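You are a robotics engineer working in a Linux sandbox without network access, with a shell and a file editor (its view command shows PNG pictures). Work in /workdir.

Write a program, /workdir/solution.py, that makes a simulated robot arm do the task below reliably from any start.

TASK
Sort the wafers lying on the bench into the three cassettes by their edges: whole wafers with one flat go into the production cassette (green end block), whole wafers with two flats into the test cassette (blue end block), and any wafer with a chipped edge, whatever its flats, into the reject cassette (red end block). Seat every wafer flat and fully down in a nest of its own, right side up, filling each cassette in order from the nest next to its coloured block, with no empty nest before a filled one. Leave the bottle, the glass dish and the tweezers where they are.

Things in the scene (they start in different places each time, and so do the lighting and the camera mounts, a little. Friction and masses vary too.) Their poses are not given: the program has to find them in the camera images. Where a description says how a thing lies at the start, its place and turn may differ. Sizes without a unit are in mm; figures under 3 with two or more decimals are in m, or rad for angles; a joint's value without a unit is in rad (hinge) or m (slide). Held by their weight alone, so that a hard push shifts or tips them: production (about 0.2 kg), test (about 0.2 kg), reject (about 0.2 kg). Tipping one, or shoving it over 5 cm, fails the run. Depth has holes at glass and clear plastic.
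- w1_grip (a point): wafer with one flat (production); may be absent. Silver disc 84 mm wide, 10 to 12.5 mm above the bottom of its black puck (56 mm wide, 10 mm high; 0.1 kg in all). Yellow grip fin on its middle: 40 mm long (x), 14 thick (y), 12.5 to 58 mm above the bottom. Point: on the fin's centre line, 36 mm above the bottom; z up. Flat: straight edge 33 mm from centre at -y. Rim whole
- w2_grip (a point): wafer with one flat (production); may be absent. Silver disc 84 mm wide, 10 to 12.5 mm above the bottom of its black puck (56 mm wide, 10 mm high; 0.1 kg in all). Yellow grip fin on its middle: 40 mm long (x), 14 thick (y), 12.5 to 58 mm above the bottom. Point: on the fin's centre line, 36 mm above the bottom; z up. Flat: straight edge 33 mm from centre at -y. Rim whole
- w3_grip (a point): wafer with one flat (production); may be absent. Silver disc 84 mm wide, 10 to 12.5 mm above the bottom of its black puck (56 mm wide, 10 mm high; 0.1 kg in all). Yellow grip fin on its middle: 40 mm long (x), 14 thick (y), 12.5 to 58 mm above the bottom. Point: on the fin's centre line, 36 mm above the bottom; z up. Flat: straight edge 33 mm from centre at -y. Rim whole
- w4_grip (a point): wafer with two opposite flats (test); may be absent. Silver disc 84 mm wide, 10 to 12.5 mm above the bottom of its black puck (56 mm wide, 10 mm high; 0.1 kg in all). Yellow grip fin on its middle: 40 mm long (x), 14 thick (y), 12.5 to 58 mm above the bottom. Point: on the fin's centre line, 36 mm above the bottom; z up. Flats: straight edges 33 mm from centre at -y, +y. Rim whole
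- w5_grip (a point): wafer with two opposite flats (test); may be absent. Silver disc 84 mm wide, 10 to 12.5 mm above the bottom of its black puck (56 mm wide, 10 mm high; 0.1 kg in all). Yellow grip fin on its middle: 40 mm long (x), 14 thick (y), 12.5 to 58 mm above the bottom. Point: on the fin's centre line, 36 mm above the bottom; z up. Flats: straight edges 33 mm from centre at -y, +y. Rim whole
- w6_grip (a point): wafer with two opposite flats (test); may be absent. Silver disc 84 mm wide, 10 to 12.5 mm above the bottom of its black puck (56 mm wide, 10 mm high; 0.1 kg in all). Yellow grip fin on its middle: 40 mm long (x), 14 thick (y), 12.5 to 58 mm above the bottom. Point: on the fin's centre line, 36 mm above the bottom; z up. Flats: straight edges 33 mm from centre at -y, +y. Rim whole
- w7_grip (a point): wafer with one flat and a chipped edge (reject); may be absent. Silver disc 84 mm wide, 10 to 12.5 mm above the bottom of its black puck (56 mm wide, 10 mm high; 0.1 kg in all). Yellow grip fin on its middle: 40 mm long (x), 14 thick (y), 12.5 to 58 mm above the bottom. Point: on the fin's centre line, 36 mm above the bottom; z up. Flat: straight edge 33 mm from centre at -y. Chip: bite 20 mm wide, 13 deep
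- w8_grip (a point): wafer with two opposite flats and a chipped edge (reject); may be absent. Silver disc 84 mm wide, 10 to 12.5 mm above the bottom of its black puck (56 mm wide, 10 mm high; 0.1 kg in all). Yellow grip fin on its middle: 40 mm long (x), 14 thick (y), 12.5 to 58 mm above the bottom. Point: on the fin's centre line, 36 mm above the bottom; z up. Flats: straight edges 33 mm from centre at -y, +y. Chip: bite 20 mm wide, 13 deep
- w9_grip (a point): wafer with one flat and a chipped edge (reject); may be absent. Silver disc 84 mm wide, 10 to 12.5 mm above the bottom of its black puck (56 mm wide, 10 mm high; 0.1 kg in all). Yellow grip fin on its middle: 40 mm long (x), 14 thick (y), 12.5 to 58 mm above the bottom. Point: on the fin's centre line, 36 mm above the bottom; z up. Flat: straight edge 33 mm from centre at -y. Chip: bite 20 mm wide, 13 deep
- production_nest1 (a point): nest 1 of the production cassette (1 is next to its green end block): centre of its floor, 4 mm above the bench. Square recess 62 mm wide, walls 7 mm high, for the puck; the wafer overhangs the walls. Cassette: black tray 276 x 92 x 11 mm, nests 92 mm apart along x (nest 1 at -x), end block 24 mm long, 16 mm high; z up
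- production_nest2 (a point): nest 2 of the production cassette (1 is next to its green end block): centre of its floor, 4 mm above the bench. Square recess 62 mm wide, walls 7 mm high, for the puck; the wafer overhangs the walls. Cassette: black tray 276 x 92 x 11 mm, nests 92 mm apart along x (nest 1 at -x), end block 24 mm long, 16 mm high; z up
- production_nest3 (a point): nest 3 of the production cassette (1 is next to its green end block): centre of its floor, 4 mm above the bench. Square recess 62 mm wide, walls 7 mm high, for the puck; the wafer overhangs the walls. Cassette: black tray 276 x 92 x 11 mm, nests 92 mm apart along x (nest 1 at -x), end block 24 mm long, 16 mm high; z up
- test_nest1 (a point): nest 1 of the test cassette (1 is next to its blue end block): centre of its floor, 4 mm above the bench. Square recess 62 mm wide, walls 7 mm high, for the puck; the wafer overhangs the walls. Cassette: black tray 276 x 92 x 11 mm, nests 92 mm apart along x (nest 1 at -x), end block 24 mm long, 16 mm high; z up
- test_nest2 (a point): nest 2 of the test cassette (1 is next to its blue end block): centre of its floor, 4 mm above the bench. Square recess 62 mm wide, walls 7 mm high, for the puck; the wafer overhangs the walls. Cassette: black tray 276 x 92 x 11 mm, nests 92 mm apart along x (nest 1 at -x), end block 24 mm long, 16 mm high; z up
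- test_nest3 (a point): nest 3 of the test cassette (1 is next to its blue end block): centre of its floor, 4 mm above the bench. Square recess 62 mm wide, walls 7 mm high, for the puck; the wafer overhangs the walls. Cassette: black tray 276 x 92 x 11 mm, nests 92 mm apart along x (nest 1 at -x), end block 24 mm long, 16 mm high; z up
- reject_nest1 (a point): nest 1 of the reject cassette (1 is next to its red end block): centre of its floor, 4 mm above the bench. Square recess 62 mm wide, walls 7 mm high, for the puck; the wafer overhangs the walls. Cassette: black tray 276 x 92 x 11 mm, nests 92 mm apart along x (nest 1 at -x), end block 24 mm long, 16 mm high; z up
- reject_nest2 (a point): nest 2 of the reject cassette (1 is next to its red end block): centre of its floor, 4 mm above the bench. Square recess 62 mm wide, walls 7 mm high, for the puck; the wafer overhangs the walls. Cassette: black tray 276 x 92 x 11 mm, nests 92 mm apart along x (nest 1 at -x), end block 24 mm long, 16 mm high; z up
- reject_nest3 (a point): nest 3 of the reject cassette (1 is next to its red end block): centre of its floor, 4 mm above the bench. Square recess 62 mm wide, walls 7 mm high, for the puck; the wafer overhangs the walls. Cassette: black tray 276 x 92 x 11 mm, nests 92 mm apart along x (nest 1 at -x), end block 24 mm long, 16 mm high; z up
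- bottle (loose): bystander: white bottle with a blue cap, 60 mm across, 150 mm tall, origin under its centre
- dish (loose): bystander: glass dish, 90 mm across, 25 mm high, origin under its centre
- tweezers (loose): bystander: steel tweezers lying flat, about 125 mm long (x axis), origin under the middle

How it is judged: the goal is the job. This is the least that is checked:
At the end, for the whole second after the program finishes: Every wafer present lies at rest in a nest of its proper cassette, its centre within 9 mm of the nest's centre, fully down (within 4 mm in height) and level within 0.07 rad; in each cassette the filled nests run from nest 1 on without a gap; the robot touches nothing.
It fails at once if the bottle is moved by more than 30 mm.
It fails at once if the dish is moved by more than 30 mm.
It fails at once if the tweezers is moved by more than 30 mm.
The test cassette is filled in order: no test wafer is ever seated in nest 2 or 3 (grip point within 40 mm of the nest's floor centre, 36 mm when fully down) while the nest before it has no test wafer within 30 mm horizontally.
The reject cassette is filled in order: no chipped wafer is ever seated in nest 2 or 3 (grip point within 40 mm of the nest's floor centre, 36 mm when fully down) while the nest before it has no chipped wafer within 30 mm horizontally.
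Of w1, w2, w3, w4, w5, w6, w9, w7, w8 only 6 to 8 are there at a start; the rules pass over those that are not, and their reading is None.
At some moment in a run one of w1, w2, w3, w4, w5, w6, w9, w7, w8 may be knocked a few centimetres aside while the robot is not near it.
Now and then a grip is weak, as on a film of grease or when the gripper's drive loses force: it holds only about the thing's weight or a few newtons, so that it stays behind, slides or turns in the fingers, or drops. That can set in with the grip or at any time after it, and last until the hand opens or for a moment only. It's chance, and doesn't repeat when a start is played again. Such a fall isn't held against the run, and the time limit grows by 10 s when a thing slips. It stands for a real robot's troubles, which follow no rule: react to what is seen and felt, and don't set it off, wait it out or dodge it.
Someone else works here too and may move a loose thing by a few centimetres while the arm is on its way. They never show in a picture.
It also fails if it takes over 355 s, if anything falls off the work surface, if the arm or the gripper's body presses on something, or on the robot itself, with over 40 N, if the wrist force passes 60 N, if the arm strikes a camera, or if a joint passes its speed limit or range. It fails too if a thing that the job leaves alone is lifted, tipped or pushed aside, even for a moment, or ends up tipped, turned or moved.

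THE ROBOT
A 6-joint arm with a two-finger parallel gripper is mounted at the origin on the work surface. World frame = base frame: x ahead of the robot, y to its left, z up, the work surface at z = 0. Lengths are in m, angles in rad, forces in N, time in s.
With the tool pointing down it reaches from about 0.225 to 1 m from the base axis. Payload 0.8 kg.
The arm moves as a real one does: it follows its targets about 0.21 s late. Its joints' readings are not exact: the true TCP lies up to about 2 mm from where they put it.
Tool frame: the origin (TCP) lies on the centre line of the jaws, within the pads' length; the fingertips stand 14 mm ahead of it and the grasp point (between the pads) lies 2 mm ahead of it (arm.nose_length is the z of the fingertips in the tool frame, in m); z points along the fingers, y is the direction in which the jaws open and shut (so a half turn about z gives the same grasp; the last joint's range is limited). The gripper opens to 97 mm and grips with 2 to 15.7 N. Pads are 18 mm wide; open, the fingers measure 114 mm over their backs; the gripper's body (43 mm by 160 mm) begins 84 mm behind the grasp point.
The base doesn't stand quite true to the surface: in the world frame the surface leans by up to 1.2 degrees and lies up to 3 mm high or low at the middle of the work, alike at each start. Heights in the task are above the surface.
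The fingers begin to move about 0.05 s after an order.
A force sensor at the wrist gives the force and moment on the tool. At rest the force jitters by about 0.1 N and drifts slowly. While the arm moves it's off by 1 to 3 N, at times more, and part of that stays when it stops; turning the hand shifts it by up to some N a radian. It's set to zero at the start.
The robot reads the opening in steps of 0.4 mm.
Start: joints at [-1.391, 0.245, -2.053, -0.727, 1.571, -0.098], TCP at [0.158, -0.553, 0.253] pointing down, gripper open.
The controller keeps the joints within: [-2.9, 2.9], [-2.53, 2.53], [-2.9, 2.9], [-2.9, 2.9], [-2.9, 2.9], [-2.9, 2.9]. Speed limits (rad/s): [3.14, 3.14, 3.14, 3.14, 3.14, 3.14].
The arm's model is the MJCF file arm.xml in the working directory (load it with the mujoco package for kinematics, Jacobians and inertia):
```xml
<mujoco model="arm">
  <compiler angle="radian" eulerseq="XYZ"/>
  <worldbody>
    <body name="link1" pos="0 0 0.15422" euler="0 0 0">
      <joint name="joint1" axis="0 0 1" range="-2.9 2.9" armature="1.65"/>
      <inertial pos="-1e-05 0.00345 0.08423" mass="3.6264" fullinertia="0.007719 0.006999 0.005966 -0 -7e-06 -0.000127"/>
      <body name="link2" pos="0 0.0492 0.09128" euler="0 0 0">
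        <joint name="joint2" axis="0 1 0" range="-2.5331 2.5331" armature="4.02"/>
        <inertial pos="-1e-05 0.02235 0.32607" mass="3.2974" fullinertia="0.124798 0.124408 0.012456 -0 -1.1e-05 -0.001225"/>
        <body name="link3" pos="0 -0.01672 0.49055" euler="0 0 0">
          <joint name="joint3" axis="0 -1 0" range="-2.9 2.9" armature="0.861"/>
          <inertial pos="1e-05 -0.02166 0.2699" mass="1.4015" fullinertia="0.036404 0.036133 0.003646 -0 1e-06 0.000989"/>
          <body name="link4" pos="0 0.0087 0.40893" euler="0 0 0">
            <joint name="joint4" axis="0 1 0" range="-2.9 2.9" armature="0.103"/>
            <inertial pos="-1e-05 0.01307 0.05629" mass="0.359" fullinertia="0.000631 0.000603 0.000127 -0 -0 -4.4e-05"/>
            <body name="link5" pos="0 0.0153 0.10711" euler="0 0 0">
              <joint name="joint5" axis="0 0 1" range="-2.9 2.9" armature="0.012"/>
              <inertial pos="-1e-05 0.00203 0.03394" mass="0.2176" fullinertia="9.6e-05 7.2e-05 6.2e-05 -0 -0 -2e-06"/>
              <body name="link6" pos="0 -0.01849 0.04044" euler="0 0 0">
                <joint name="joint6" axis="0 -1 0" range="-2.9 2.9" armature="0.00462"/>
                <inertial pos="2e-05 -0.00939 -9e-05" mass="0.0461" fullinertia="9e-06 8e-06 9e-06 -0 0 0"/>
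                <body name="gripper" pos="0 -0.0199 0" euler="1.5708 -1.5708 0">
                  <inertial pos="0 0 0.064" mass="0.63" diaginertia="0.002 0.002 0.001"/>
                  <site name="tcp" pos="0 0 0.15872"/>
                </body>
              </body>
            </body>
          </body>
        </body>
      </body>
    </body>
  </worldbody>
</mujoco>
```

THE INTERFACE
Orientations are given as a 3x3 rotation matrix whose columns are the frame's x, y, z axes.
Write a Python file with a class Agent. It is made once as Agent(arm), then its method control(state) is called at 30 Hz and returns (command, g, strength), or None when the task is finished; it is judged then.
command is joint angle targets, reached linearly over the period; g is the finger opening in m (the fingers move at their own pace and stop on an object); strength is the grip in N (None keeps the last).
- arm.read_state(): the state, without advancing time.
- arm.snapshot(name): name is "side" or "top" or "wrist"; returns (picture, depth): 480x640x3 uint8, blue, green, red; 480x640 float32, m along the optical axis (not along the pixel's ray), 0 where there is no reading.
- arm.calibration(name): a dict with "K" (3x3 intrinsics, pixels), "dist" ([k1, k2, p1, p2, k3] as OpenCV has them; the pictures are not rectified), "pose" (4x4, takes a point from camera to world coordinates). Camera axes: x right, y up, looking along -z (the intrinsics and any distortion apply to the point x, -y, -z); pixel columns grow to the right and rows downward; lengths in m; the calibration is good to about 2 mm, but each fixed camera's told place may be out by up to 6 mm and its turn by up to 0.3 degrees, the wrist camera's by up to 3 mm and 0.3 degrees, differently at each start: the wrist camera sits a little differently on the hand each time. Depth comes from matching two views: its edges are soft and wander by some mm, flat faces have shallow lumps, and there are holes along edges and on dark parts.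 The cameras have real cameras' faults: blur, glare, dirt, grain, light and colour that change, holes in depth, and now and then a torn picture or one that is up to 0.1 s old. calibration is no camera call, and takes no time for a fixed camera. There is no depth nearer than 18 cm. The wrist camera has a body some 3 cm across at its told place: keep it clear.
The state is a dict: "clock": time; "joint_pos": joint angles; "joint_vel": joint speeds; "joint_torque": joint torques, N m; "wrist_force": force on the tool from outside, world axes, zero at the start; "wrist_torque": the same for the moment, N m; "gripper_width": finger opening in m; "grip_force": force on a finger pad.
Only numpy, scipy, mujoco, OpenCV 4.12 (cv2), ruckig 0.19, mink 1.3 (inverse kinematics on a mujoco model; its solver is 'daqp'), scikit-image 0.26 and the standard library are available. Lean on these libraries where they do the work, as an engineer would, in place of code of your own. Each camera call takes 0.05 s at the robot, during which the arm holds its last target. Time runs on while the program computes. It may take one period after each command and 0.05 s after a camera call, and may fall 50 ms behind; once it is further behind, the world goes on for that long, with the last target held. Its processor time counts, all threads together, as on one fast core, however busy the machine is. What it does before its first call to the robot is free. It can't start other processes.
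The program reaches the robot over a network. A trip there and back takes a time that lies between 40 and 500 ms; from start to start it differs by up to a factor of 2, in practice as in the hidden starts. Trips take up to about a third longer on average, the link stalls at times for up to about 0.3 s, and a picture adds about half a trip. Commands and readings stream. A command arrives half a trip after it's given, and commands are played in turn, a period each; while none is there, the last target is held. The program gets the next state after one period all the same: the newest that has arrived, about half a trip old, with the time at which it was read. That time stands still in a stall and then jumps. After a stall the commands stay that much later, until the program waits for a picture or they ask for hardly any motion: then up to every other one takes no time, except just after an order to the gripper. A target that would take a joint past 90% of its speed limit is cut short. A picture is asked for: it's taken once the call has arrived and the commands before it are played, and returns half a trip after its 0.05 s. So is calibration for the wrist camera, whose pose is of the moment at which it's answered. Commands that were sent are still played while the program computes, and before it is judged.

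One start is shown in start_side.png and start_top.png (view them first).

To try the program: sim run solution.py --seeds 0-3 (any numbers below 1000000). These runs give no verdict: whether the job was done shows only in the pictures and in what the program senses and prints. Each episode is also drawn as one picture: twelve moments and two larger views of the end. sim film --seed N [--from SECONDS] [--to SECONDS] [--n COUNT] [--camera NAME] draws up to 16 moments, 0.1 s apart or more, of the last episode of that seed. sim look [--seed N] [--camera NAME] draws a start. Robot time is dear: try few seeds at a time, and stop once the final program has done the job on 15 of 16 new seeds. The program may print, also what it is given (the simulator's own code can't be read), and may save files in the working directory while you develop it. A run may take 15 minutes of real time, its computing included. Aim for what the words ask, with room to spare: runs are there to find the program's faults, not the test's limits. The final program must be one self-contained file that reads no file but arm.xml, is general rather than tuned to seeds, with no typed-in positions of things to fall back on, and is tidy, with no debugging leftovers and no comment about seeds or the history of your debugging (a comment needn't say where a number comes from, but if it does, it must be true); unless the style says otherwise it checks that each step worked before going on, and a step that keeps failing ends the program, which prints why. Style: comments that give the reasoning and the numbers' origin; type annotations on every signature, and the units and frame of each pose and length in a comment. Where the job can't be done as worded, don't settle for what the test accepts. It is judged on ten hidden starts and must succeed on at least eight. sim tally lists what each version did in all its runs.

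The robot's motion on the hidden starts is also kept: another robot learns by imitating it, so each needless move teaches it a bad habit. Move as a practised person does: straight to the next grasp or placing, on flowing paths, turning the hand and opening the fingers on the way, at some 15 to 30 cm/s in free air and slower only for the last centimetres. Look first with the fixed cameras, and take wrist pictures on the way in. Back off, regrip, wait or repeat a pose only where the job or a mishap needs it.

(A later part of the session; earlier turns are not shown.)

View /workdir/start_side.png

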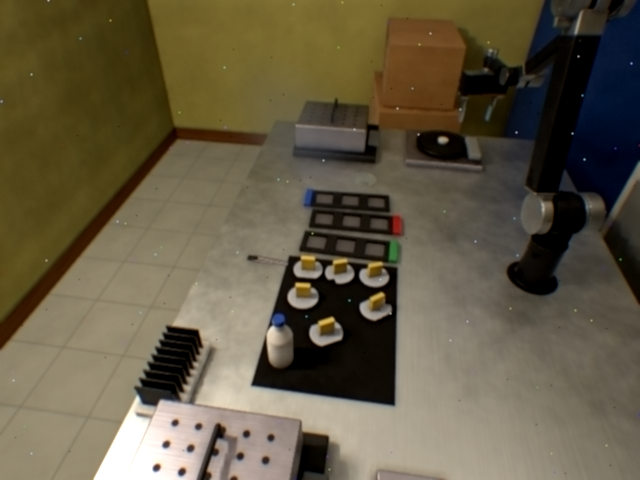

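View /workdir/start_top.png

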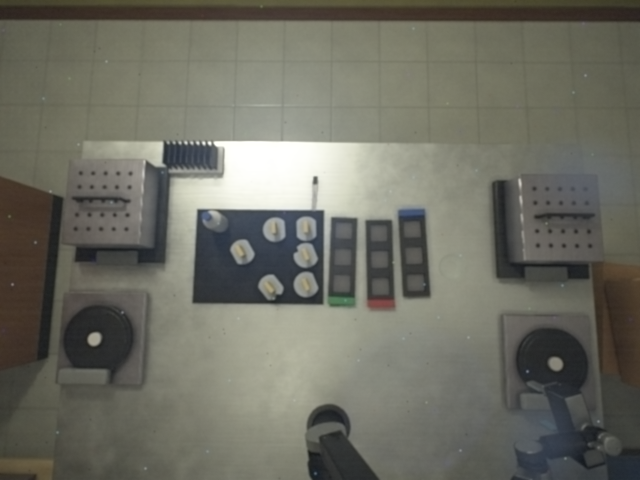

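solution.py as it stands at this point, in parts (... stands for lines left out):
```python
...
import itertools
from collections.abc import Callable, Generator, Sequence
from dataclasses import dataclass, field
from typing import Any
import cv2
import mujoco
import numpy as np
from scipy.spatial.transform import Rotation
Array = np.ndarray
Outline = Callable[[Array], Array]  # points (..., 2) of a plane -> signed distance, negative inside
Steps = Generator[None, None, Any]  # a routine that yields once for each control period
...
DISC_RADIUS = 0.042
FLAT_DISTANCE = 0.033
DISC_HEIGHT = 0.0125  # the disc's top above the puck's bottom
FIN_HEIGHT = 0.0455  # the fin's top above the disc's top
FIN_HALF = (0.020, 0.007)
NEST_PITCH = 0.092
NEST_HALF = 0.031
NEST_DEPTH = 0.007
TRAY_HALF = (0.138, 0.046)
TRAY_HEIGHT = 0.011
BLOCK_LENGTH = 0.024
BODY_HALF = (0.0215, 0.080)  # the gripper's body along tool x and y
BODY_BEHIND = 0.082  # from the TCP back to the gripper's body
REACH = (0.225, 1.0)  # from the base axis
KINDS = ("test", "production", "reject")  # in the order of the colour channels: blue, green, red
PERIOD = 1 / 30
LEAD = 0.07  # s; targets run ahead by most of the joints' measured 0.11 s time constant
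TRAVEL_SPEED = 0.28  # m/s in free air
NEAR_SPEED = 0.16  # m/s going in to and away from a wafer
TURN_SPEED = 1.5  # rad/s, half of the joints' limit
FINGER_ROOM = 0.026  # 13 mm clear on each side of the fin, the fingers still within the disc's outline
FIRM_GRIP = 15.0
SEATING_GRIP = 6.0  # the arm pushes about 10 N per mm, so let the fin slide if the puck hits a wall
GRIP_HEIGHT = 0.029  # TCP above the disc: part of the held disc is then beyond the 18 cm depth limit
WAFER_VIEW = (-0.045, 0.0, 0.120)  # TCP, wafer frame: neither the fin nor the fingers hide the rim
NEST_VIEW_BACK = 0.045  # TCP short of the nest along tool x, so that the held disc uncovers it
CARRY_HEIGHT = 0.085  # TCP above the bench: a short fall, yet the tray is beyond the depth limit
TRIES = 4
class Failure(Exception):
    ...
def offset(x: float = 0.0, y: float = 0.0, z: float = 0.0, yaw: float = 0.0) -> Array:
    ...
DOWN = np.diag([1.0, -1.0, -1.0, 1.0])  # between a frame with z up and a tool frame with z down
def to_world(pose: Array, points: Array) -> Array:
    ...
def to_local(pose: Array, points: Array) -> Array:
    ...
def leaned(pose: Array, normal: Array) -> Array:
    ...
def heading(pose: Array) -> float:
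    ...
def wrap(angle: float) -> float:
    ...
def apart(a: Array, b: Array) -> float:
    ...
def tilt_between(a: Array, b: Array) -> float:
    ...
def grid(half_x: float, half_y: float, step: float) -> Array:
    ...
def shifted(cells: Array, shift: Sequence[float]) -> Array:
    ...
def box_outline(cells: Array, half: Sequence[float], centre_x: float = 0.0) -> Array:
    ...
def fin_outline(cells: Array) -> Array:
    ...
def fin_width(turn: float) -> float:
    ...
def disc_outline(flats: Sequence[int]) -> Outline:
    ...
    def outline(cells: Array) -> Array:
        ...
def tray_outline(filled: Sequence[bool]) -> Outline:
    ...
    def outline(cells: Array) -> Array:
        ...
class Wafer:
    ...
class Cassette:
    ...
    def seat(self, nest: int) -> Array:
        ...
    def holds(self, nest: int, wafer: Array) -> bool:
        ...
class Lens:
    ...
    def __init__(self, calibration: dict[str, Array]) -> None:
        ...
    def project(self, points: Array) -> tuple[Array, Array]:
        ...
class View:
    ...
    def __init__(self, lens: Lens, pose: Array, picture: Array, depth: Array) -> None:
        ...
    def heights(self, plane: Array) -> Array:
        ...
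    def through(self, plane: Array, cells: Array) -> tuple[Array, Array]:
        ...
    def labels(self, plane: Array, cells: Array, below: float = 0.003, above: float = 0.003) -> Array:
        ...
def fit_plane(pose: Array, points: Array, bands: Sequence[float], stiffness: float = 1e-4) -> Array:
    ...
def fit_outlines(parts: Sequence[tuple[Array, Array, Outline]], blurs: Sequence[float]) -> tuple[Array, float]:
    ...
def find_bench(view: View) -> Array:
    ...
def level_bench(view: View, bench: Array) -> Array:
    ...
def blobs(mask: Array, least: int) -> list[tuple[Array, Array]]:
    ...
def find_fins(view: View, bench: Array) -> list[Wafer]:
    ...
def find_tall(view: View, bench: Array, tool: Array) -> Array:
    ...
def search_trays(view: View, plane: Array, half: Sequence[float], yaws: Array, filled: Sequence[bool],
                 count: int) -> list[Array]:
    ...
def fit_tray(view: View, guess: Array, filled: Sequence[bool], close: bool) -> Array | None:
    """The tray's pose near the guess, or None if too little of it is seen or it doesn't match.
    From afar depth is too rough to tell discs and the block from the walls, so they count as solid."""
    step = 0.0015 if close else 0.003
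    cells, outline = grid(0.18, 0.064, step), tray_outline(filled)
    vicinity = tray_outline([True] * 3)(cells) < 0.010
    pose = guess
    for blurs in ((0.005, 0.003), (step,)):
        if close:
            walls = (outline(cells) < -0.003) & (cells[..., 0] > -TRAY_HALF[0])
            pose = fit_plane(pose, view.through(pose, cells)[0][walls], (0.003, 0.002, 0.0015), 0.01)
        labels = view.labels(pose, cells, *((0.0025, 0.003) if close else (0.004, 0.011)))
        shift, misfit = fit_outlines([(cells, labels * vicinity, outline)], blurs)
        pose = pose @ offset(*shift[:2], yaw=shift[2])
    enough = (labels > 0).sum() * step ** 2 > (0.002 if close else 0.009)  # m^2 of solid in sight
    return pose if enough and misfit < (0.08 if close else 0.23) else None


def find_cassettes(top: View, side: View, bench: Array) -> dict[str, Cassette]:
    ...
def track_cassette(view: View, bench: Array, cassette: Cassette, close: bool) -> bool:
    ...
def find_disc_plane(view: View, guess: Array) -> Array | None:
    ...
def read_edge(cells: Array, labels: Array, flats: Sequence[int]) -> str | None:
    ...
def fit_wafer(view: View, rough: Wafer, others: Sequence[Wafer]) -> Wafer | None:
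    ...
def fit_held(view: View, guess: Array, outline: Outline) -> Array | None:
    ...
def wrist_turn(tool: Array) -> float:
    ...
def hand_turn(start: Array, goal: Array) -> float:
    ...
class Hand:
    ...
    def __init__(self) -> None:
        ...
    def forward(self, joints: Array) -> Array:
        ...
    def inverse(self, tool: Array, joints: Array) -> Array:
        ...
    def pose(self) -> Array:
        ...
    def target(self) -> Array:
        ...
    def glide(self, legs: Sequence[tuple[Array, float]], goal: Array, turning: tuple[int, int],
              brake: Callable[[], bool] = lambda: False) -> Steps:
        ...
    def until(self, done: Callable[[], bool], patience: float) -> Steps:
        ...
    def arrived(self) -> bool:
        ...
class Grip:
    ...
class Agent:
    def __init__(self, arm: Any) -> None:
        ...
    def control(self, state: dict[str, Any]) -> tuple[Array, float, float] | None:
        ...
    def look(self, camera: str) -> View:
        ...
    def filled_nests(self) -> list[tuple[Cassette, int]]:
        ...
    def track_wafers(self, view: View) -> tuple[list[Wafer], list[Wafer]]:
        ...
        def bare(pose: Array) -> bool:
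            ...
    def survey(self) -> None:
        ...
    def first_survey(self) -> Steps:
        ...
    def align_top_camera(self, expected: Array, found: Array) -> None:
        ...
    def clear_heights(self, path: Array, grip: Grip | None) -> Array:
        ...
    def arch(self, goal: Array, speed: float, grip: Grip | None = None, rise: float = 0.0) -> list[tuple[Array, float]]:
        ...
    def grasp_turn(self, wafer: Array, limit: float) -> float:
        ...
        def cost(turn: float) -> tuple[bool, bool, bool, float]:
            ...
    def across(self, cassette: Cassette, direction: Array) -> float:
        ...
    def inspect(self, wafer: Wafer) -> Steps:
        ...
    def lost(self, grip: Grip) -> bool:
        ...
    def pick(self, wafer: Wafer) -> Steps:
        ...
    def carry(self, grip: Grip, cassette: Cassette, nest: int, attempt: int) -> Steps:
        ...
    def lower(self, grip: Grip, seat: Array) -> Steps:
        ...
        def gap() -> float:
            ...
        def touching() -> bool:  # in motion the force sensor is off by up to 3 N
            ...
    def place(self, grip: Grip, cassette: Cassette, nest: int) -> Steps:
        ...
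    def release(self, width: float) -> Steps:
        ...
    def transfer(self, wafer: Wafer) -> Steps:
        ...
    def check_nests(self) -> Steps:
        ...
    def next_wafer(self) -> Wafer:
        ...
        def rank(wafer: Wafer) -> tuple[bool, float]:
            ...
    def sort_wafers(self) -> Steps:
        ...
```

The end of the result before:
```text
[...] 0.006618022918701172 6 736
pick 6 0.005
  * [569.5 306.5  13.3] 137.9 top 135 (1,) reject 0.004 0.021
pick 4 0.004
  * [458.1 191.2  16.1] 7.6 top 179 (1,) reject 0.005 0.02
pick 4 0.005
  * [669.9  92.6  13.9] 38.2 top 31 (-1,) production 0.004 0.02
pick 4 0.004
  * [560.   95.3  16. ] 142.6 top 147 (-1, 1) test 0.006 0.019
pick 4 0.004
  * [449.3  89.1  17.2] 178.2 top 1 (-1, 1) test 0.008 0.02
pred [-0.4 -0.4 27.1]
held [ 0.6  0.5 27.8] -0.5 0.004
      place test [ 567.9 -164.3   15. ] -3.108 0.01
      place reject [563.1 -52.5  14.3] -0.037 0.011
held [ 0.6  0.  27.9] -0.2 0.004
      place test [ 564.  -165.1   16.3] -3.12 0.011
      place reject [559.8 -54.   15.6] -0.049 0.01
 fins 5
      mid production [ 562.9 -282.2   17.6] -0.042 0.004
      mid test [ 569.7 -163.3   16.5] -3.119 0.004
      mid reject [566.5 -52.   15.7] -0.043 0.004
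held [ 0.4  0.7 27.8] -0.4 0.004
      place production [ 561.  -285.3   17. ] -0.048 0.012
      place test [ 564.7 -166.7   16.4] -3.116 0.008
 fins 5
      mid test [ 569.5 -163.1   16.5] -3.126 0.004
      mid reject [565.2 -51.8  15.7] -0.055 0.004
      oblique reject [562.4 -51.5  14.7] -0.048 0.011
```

```bash
cd /workdir; cat > an6.py <<'E'
import pickle,glob
from solution import *
np.set_printoptions(precision=1,suppress=True)
ims=[]
for f in sorted(glob.glob('data/p1_*')):
    d=pickle.load(open(f,'rb')); L={n:Lens(c) for n,c in d['cal'].items()}
    V=[View(L[p['name']],p['pose'],p['im'],p['dep']) for p in d['pics']]
    b=find_bench(V[1]); C=find_cassettes(V[1],V[0],b)
    for v,p in zip(V,d['pics']):
        if p['tag']!='place': continue
        c=Cassette(min(C.values(),key=lambda c:apart(c.pose,v.pose)).pose); track_cassette(v,level_bench(v,b),c,True)
        cells=grid(.18,.064,.0005); l=v.labels(c.pose,cells,.0025,.003); o=tray_outline([0]*3); out=[]
        for n in range(3):
            cc=cells-[(n-1)*.092,0]; k=(box_outline(cc,(.031,.031))<.007)
            out.append(fit_outlines([(cc,l*k,lambda x:box_outline(x,(.031,.031)))],(.002,.001))[0][:2]*1e3)
        print(to_local(c.pose,v.pose[:3,3])*1e3,out)
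        im=np.dstack([127+127*l]*3); col=255*(v.through(c.pose,cells)[1]/255)**.6; e=abs(o(cells))<.0003; im[e]=col[e]=(0,0,255); ims.append(np.vstack([im,col]).transpose(1,0,2))
cv2.imwrite('pics/a.png',np.vstack(ims[3:]))
E
python an6.py
```

View /workdir/pics/a.png

```text
[ -8.4 -29.2 243.2] [array([-8. ,  7.5]), array([ 2.2, -0.6]), array([8.7, 5.4])]
[-91.3  -8.9 202.2] [array([-8.7, -6.7]), array([6.4, 3.9]), array([ 8. , -6.5])]
[-121.4   -3.2  203.2] [array([-8.8,  5.6]), array([ 2.3, -5.8]), array([8. , 2.2])]
[ -1.2 -23.3 246.3] [array([-8.5,  5.8]), array([-0.4, -8.4]), array([8.3, 4.5])]
[ 93.1  21.7 202.7] [array([-9.2,  3. ]), array([-7.2, -4.9]), array([7.4, 6.9])]
[128.9  -1.1 203.7] [array([-7.6,  7.7]), array([-7. ,  6.5]), array([ 7.9, -5.1])]
[ -7.6 -20.9 246. ] [array([-9.3,  6.3]), array([-4.2,  2.9]), array([8.7, 6. ])]
[ 96.3  15.9 201.9] [array([-8.8, -6.1]), array([-7.9, -7.2]), array([8., 1.])]
[124.8  -1.1 202.8] [array([-8.4,  5.9]), array([-6.1,  7.1]), array([ 7.9, -6.3])]
[ WARN:0@2.113] global loadsave.cpp:1063 imwrite_ Unsupported depth image for selected encoder is fallbacked to CV_8U.
```

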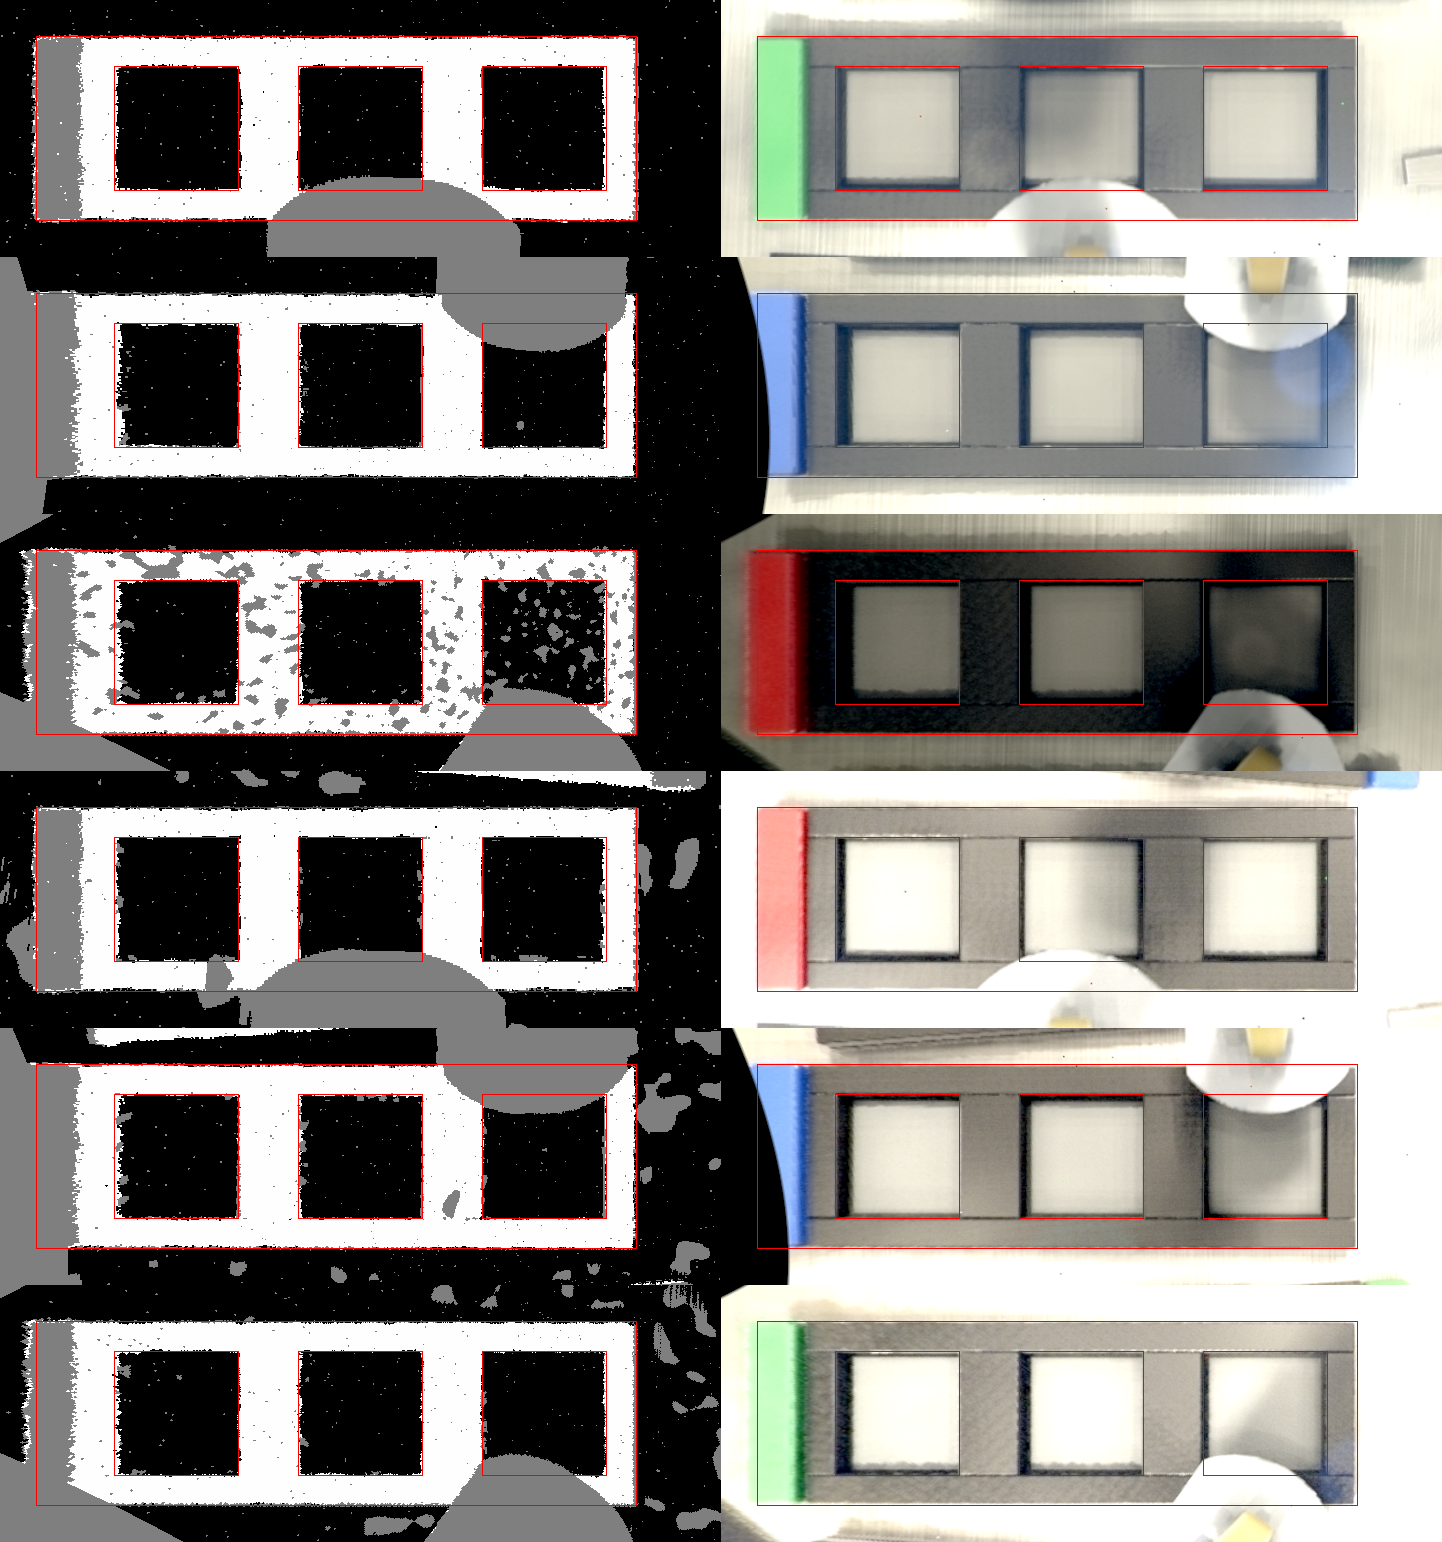

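```bash
cd /workdir; python - <<'E'
s=open('solution.py').read()
s=s.replace("""    vicinity = tray_outline([True] * 3)(cells) < 0.010
""","""    weights = 1.0 * (tray_outline([True] * 3)(cells) < 0.010)
    if close:  # a wall seen at a slant looks thicker, so trust most what lies under the camera
        weights /= 1 + ((cells[..., 0] - to_local(guess, view.pose[:3, 3])[0]) / 0.08) ** 2
""").replace("labels * vicinity","labels * weights")
open('solution.py','w').write(s)
E
cat solution.py devtail.py > dev.py; time sim run dev.py --seeds 0-2
```

```text
seed 0: ran (63.8 s, 0.8 s of it while the program computed)
  peaks (forces smoothed over 0.04 s; joint_speed as a share of its limit): {'wrist_N': 4.06, 'joint_speed': 0.51}; upsets: ['w4 knocked at 52.7 s']
  printed:
    4.2 insp True test (-1, 1) [447.   89.5  17.1] moved 5 tilt 0.006 loose 6 
       lower True held [-2.2  0.9 30.3] d [-0.1  0.9  0.4] pitch 0.016 entry [0.1 0.  6.5] end [-0.1  0.1  1.9] F [-0.9  0.  -1.5]
    11.9 insp True test (-1, 1) [559.5  95.   15.3] moved 2 tilt 0.006 loose 5 
       lower True held [ 1.5  0.4 29.6] d [1.7 0.4 0.1] pitch 0.005 entry [ 0.3 -0.2  7.3] end [-0.   0.   1.6] F [-0.9  0.1 -1.3]
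    19.2 insp True production (-1,) [666.7  92.6  13.7] moved 4 tilt 0.011 loose 4 
       lower True held [-1.   0.8 29.8] d [-0.1  0.8 -0.2] pitch 0.005 entry [ 0.1 -0.1  6.7] end [ 0.3 -0.2  1.6] F [-1.1 -0.2 -1.6]
    28.3 insp True reject (1,) [456.3 192.3  16.8] moved 2 tilt 0.006 loose 3 
       lower True held [-0.3  0.4 30. ] d [ 1.7  0.4 -0.1] pitch -0.006 entry [-0.1  0.   6.6] end [0.3 0.  1.9] F [-0.5  0.1 -1. ]
    36.4 insp True test (-1, 1) [447.9 309.   15. ] moved 2 tilt 0.011 loose 2 
       lower True held [-1.   0.1 30.4] d [0.7 0.1 0.3] pitch 0.003 entry [ 0.1 -0.   6.5] end [-0.3  0.1  2.1] F [-0.8 -0.2 -1.3]
    45.3 insp True reject (1,) [569.2 307.1  13.2] moved 1 tilt 0.003 loose 1 
       lower True held [ 0.9  0.4 30.4] d [1.4 0.4 0.2] pitch 0.008 entry [-0.4  0.   7. ] end [-0.1  0.   1.7] F [-0.6  0.4 -1.8]
       holds 0 [ 1.1  0.  -0. ] 0.006 True
       holds 0 [ 1.2  1.2 -0.1] 0.002 True
       holds 1 [ 0.4  0.7 -0.1] 0.007 True
    54.9 insp False test () [506.5 -53.4  20. ] moved 0 tilt 0.000 loose 4 
    56.7 insp True test (-1, 1) [ 656.9 -163.4   21.1] moved 2 tilt 0.006 loose 3 
       holds 0 [-0.2 27.9  2.2] 0.006 False
       RETRY place 1
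       RETRY place 2
       RETRY place 3
    Giving up: a wafer can't be seated in nest 1: the nest is blocked or can't be made out.
    data/r_7058.pkl
seed 1: stopped at 75.82 s: the program stopped with an error, or used up its computing time (75.82 s, 0.5 s of it while the program computed)
  peaks (forces smoothed over 0.04 s; joint_speed as a share of its limit): {'wrist_N': 14.68, 'joint_speed': 0.43}; upsets: ['w5 knocked at 44.1 s']
  printed:
    Traceback (most recent call last):
      File "/workdir/dev.py", line 997, in control
        f='data/r_%d.pkl'%os.getpid(); print(f); pickle.dump(dict(cal=s.cal,pics=s.pics,log=s.log,ev=s.ev),open(f,'wb'))
                                                 ~~~~~~~~~~~^^^^^^^^^^^^^^^^^^^^^^^^^^^^^^^^^^^^^^^^^^^^^^^^^^^^^^^^^^^^
    OSError: [Errno 27] File too large
    4.2 insp True test (-1, 1) [462.9  84.7  16.3] moved 7 tilt 0.001 loose 8 
       lower True held [-1.  -1.9 30.3] d [ 0.7 -1.9  0.3] pitch 0.006 entry [ 0.5 -0.3  6.9] end [ 0.1 -0.1  1.6] F [ 0.1 -0.  -1.4]
    12.1 insp True reject (-1, 1) [658.7  85.9  13.5] moved 3 tilt 0.009 loose 7 
       lower True held [ 0.1 -2.1 29.7] d [ 0.7 -2.1 -0. ] pitch -0.009 entry [-0.2  0.   6.7] end [0.3 0.  1.5] F [ 0.6  0.4 -1.3]
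    19.2 insp True test (-1, 1) [565.8  88.9  15.3] moved 6 tilt 0.003 loose 6 
    A test wafer slipped from the fingers; going back for it.
    23.0 insp True test (-1, 1) [567.8  75.9  14.9] moved 5 tilt 0.002 loose 6 
       lower False held [ 1.1 -2.1 29.5] d [ 1.2 -2.1  0.1] pitch -0.004 entry [ 0.5 -0.2  6.6] end [ 0.4 -0.2  5.7] F [-1.2  2.4  4.6]
       RETRY place 1
       lower True held [ 1.1 -2.1 33.6] d [ 0. -0.  4.] pitch 0.004 entry [ 0.3 -0.3  6.9] end [ 0.1 -0.   1.5] F [ 1.1  0.6 -0.9]
    33.5 insp True production (1,) [452.2 192.3  15.6] moved 4 tilt 0.006 loose 5 
       lower True held [-1.6 -2.  30.6] d [ 0.6 -2.   0.4] pitch 0.005 entry [0.  0.1 7. ] end [ 0.4 -0.1  1.5] F [ 0.9  1.1 -1. ]
    41.2 insp True reject (1,) [569.5 197.7  13.8] moved 1 tilt 0.004 loose 4 
       lower True held [ 0.1 -2.2 30.1] d [ 1.1 -2.2  0.2] pitch 0.001 entry [-0.1  0.1  6.7] end [0.1 0.1 1.8] F [ 0.3  0.6 -1.1]
    48.8 insp True production (-1,) [664.6 198.6  12.2] moved 1 tilt 0.004 loose 3 
       lower True held [-0.9 -2.3 29.6] d [-0.2 -2.3 -0.2] pitch -0.001 entry [-0.6  0.4  7. ] end [-0.1  0.2  1.1] F [ 0.6 -0.1 -1.1]
    57.2 insp True test (-1, 1) [453.6 308.2  13.7] moved 7 tilt 0.004 loose 2 
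       lower True held [ 0.7 -2.1 29.6] d [ 1.  -2.1 -0.3] pitch -0.002 entry [ 0.4 -0.3  7.1] end [-0.  -0.1  1.4] F [ 1.   0.4 -0.9]
    67.0 insp True production (1,) [466.9 409.   12.9] moved 3 tilt 0.000 loose 1 
       lower True held [ 1.2 -2.  30. ] d [ 1.6 -2.  -0.1] pitch -0.006 entry [0.2 0.  6.8] end [0.3 0.  1.9] F [ 1.1  0.2 -1.3]
       holds 0 [ 1.7 -0.3 -0.2] 0.008 True
       holds 1 [ 0.4  0.4 -0.2] 0.005 True
       holds 2 [ 2.1  0.4 -0.3] 0.006 True
       holds 0 [-0.4  0.4 -0.4] 0.008 True
       holds 1 [-0.5  0.7 -0.1] 0.002 True
       holds 0 [-0.9 -0.3 -0. ] 0.003 True
       holds 1 [ 3.9 -2.2 -0.1] 0.012 True
       holds 2 [-1.4  0.3 -0. ] 0.002 True
    Sorted: 3 test, 2 reject, 3 production
    data/r_7059.pkl
seed 2: stopped at 81.60 s: the program stopped with an error, or used up its computing time (81.6 s, 0.59 s of it while the program computed)
  peaks (forces smoothed over 0.04 s; joint_speed as a share of its limit): {'wrist_N': 3.67, 'joint_speed': 0.49}; upsets: ['w1 was moved 19 mm at 3.7 s', 'w7 knocked at 58.7 s']
  printed:
    Traceback (most recent call last):
      File "/workdir/dev.py", line 997, in control
        f='data/r_%d.pkl'%os.getpid(); print(f); pickle.dump(dict(cal=s.cal,pics=s.pics,log=s.log,ev=s.ev),open(f,'wb'))
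                                                 ~~~~~~~~~~~^^^^^^^^^^^^^^^^^^^^^^^^^^^^^^^^^^^^^^^^^^^^^^^^^^^^^^^^^^^^
    OSError: [Errno 27] File too large
    4.1 insp True test (-1, 1) [458.1  83.5  15.9] moved 5 tilt 0.004 loose 8 
       lower True held [-1.9  0.9 30.1] d [0.  0.9 0.2] pitch -0.001 entry [ 0.4 -0.1  7.4] end [ 0.  -0.1  1.9] F [-0.   0.  -1.6]
    11.4 insp True production (1,) [661.2  91.8  13.2] moved 2 tilt 0.003 loose 7 
       lower True held [ 0.6  0.3 29.7] d [0.5 0.3 0.4] pitch 0.003 entry [-0.3  0.1  7. ] end [0.1 0.1 1.4] F [ 0.5  0.2 -1.1]
    19.3 insp True production (-1,) [578.2  99.6  14. ] moved 5 tilt 0.001 loose 6 
       lower True held [-1.   0.5 30. ] d [-0.2  0.5  0.2] pitch 0.008 entry [-0.4  0.1  7.3] end [-0.1  0.2  1.8] F [-0.2 -0.2 -1.2]
    27.0 insp True reject (-1, 1) [457.5 192.4  14.9] moved 3 tilt 0.004 loose 5 
       lower True held [ 0.7 -0.  29.9] d [ 0.7 -0.   0.4] pitch 0.004 entry [-0.2  0.2  7.3] end [ 0.2 -0.   2.2] F [-0.3 -0.2 -1. ]
    36.0 insp True test (-1, 1) [661.9 202.2  11.8] moved 1 tilt 0.005 loose 4 
       lower True held [ 0.7  0.2 30.1] d [1.3 0.2 0.1] pitch 0.001 entry [ 0.7 -0.3  7.4] end [ 0.2 -0.2  1.9] F [-0.5  0.1 -1.2]
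    44.6 insp True reject (1,) [455.4 310.7  13.9] moved 3 tilt 0.004 loose 3 
       lower True held [-1.  -0.  30.1] d [ 0.4 -0.   0.4] pitch -0.001 entry [-0.4  0.3  7.2] end [-0.   0.1  1.8] F [ 0.3  0.5 -1.5]
    54.2 insp True test (-1, 1) [571.1 307.4  12. ] moved 1 tilt 0.008 loose 2 
       lower True held [-0.7  0.6 29.7] d [ 0.1  0.6 -0.1] pitch 0.005 entry [ 0.5 -0.3  6.9] end [ 0.1 -0.2  1.6] F [-0.2 -0.3 -1.2]
    63.4 insp True reject (1,) [461.4 407.4  12.6] moved 5 tilt 0.005 loose 1 
       lower True held [ 1.5  0.1 29.6] d [1.5 0.1 0.2] pitch 0.010 entry [-0.4  0.3  7.1] end [-0.1  0.2  1.7] F [-0.2  0.2 -0.9]
       holds 0 [-0.1  1.2 -0.4] 0.009 True
       holds 1 [ 0.2 -0.5 -0.3] 0.003 True
       holds 0 [ 1.9 -0.3 -0. ] 0.008 True
       holds 1 [-1.8  3.  -0. ] 0.009 True
       holds 2 [ 1.1 -0.2 -0.2] 0.011 True
    74.3 insp False test () [435.2 -67.1  24.7] moved 0 tilt 0.000 loose 4 
    76.2 insp True test (-1, 1) [ 654.9 -170.7   20.4] moved 1 tilt 0.005 loose 3 
       RETRY place 1
       RETRY place 2
       RETRY place 3
    Giving up: a wafer can't be seated in nest 1: the nest is blocked or can't be made out.
    data/r_7060.pkl
seed 0 drawn, picture: /workdir/pics/film_7_0.png
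seed 1 drawn, picture: /workdir/pics/film_7_1.png
seed 2 drawn, picture: /workdir/pics/film_7_2.png
3 run

real	1m14.292s
user	0m0.023s
sys	0m0.011s
```

View /workdir/pics/film_7_0.png

View /workdir/pics/film_7_2.png

```bash
cd /workdir; ls -la data; rm data/r_7059.pkl data/r_7060.pkl; cat > show.py <<'E'
import pickle,sys
from solution import *
def load(f):
    d=pickle.load(open(f,'rb')); L={n:Lens(c) for n,c in d['cal'].items()}
    for p in d['pics']:
        if p['im'].ndim<3: p['im']=cv2.imdecode(p['im'],1); p['dep']=cv2.imdecode(p['dep'],-1).astype(np.float32)/1e4
    return d,[View(L[p['name']],p['pose'],p['im'],p['dep']) for p in d['pics']]
if __name__=='__main__':
    d,V=load(sys.argv[1]); o=[]
    print([(i,p['name'],p['tag'],round(p['st']['clock'],1)) for i,p in enumerate(d['pics'])])
    for i in map(int,sys.argv[2:]):
        p=d['pics'][i]; h=np.nan_to_num(V[i].heights(p['bench']))
        z=cv2.applyColorMap(np.interp(h,[-.004,.018,.065],[0,200,255]).astype(np.uint8),cv2.COLORMAP_JET); z[p['dep']==0]=0
        a=[p['im'],z]
        if p['name']=='top': a=[cv2.resize(x[150:390,160:480],None,fx=2,fy=2) for x in a]
        o.append(np.vstack(a))
    cv2.imwrite('pics/a.png',np.hstack(o))
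E
python show.py data/r_7058.pkl 20 21 22
```

View /workdir/pics/a.png

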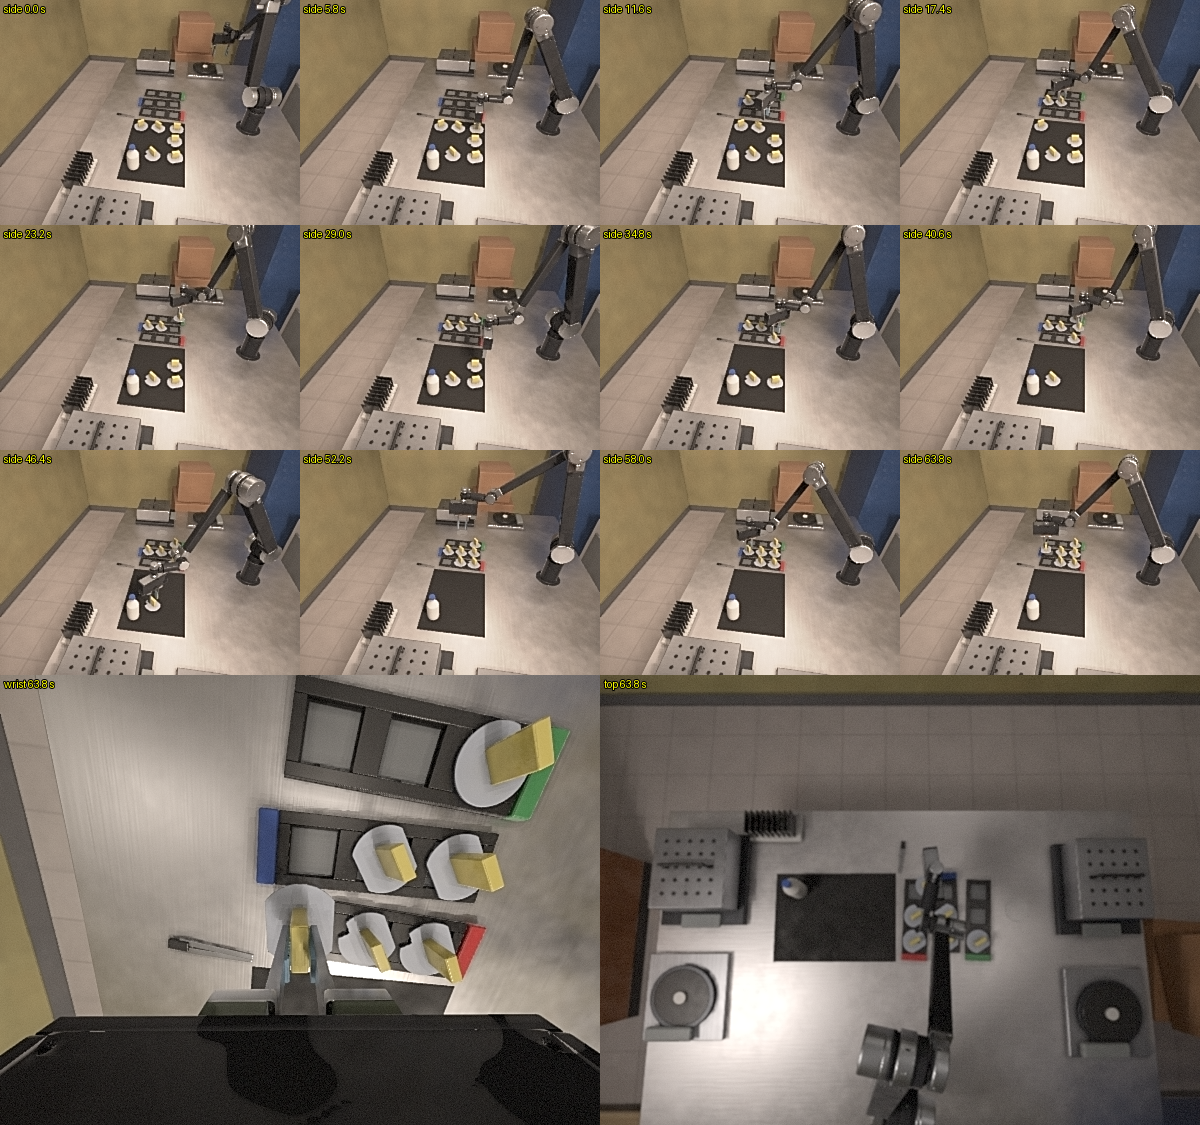

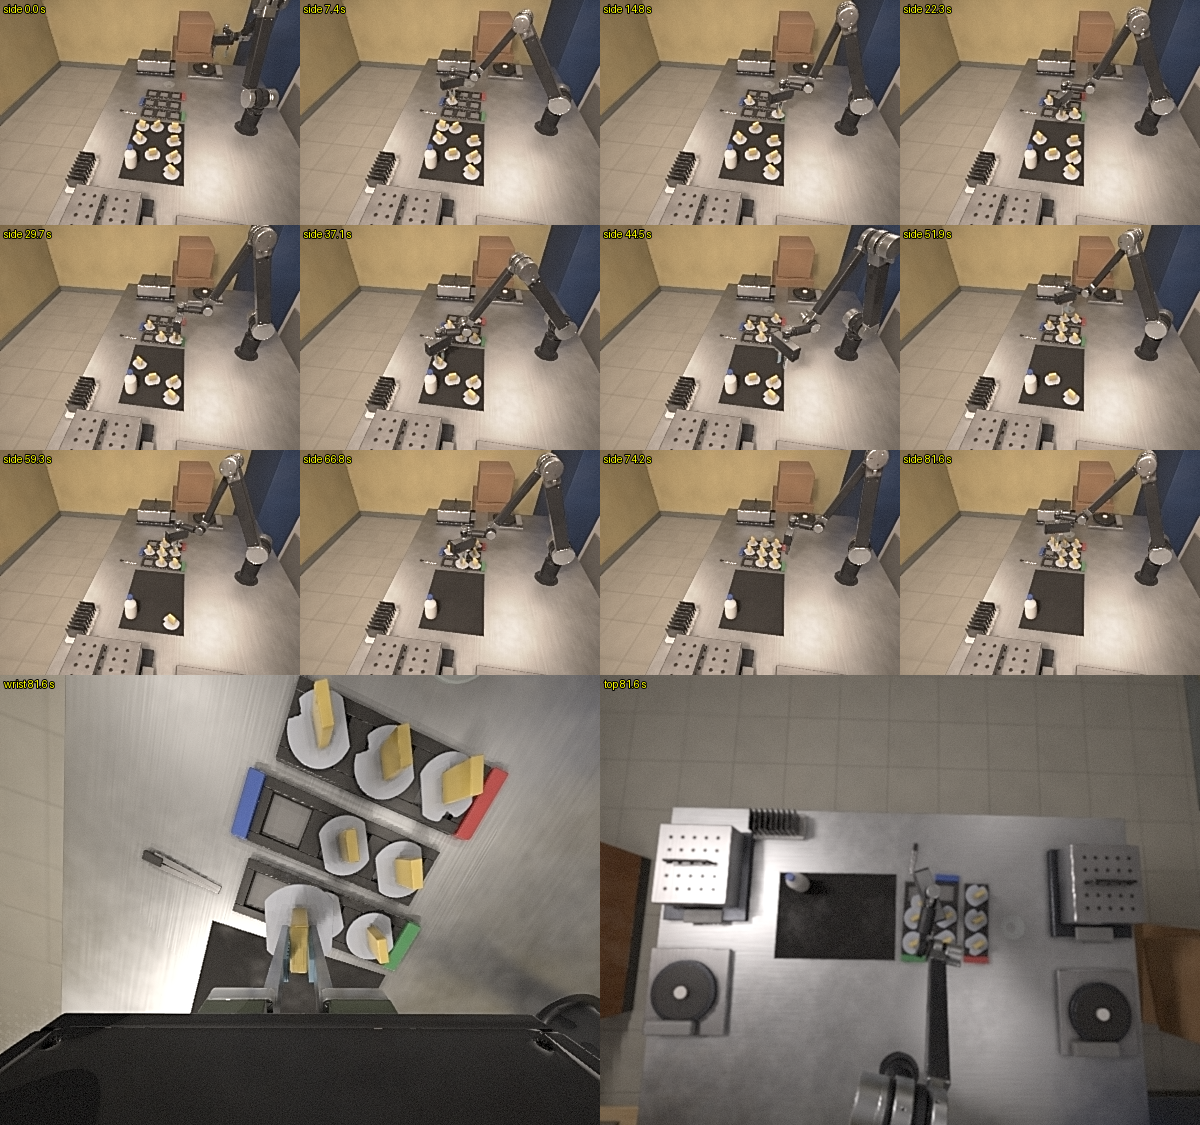

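```text
total 301228
drwxr-xr-x 2 agent agent     4096 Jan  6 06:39 .
drwxr-xr-x 4 agent agent     4096 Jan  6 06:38 ..
-rw-r--r-- 1 agent agent 12904764 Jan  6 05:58 p0_0.pkl
-rw-r--r-- 1 agent agent 32665095 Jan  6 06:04 p1_0_2277.pkl
-rw-r--r-- 1 agent agent 32714175 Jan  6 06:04 p1_1_2278.pkl
-rw-r--r-- 1 agent agent 32735652 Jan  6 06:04 p1_2_2279.pkl
-rw-r--r-- 1 agent agent 63201684 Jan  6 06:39 r_7058.pkl
-rw-r--r-- 1 agent agent 67108864 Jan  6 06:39 r_7059.pkl
-rw-r--r-- 1 agent agent 67108864 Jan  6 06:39 r_7060.pkl
[(0, 'side', 'start', 0.5), (1, 'top', 'start', 0.7), (2, 'wrist', 'pick', 4.2), (3, 'wrist', 'place', 8.0), (4, 'top', 'place', 9.6), (5, 'wrist', 'pick', 11.9), (6, 'wrist', 'place', 15.3), (7, 'top', 'place', 16.9), (8, 'wrist', 'pick', 19.2), (9, 'wrist', 'place', 23.4), (10, 'top', 'place', 25.3), (11, 'wrist', 'pick', 28.3), (12, 'wrist', 'place', 32.3), (13, 'top', 'place', 33.9), (14, 'wrist', 'pick', 36.4), (15, 'wrist', 'place', 40.6), (16, 'top', 'place', 42.2), (17, 'wrist', 'pick', 45.3), (18, 'wrist', 'place', 49.1), (19, 'top', 'place', 50.7), (20, 'top', 'check', 52.7), (21, 'wrist', 'check', 52.9), (22, 'wrist', 'pick', 54.9), (23, 'top', 'pick', 55.1), (24, 'wrist', 'pick', 56.7), (25, 'wrist', 'place', 59.7), (26, 'wrist', 'place', 60.6), (27, 'wrist', 'place', 61.4), (28, 'wrist', 'place', 62.3)]
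```

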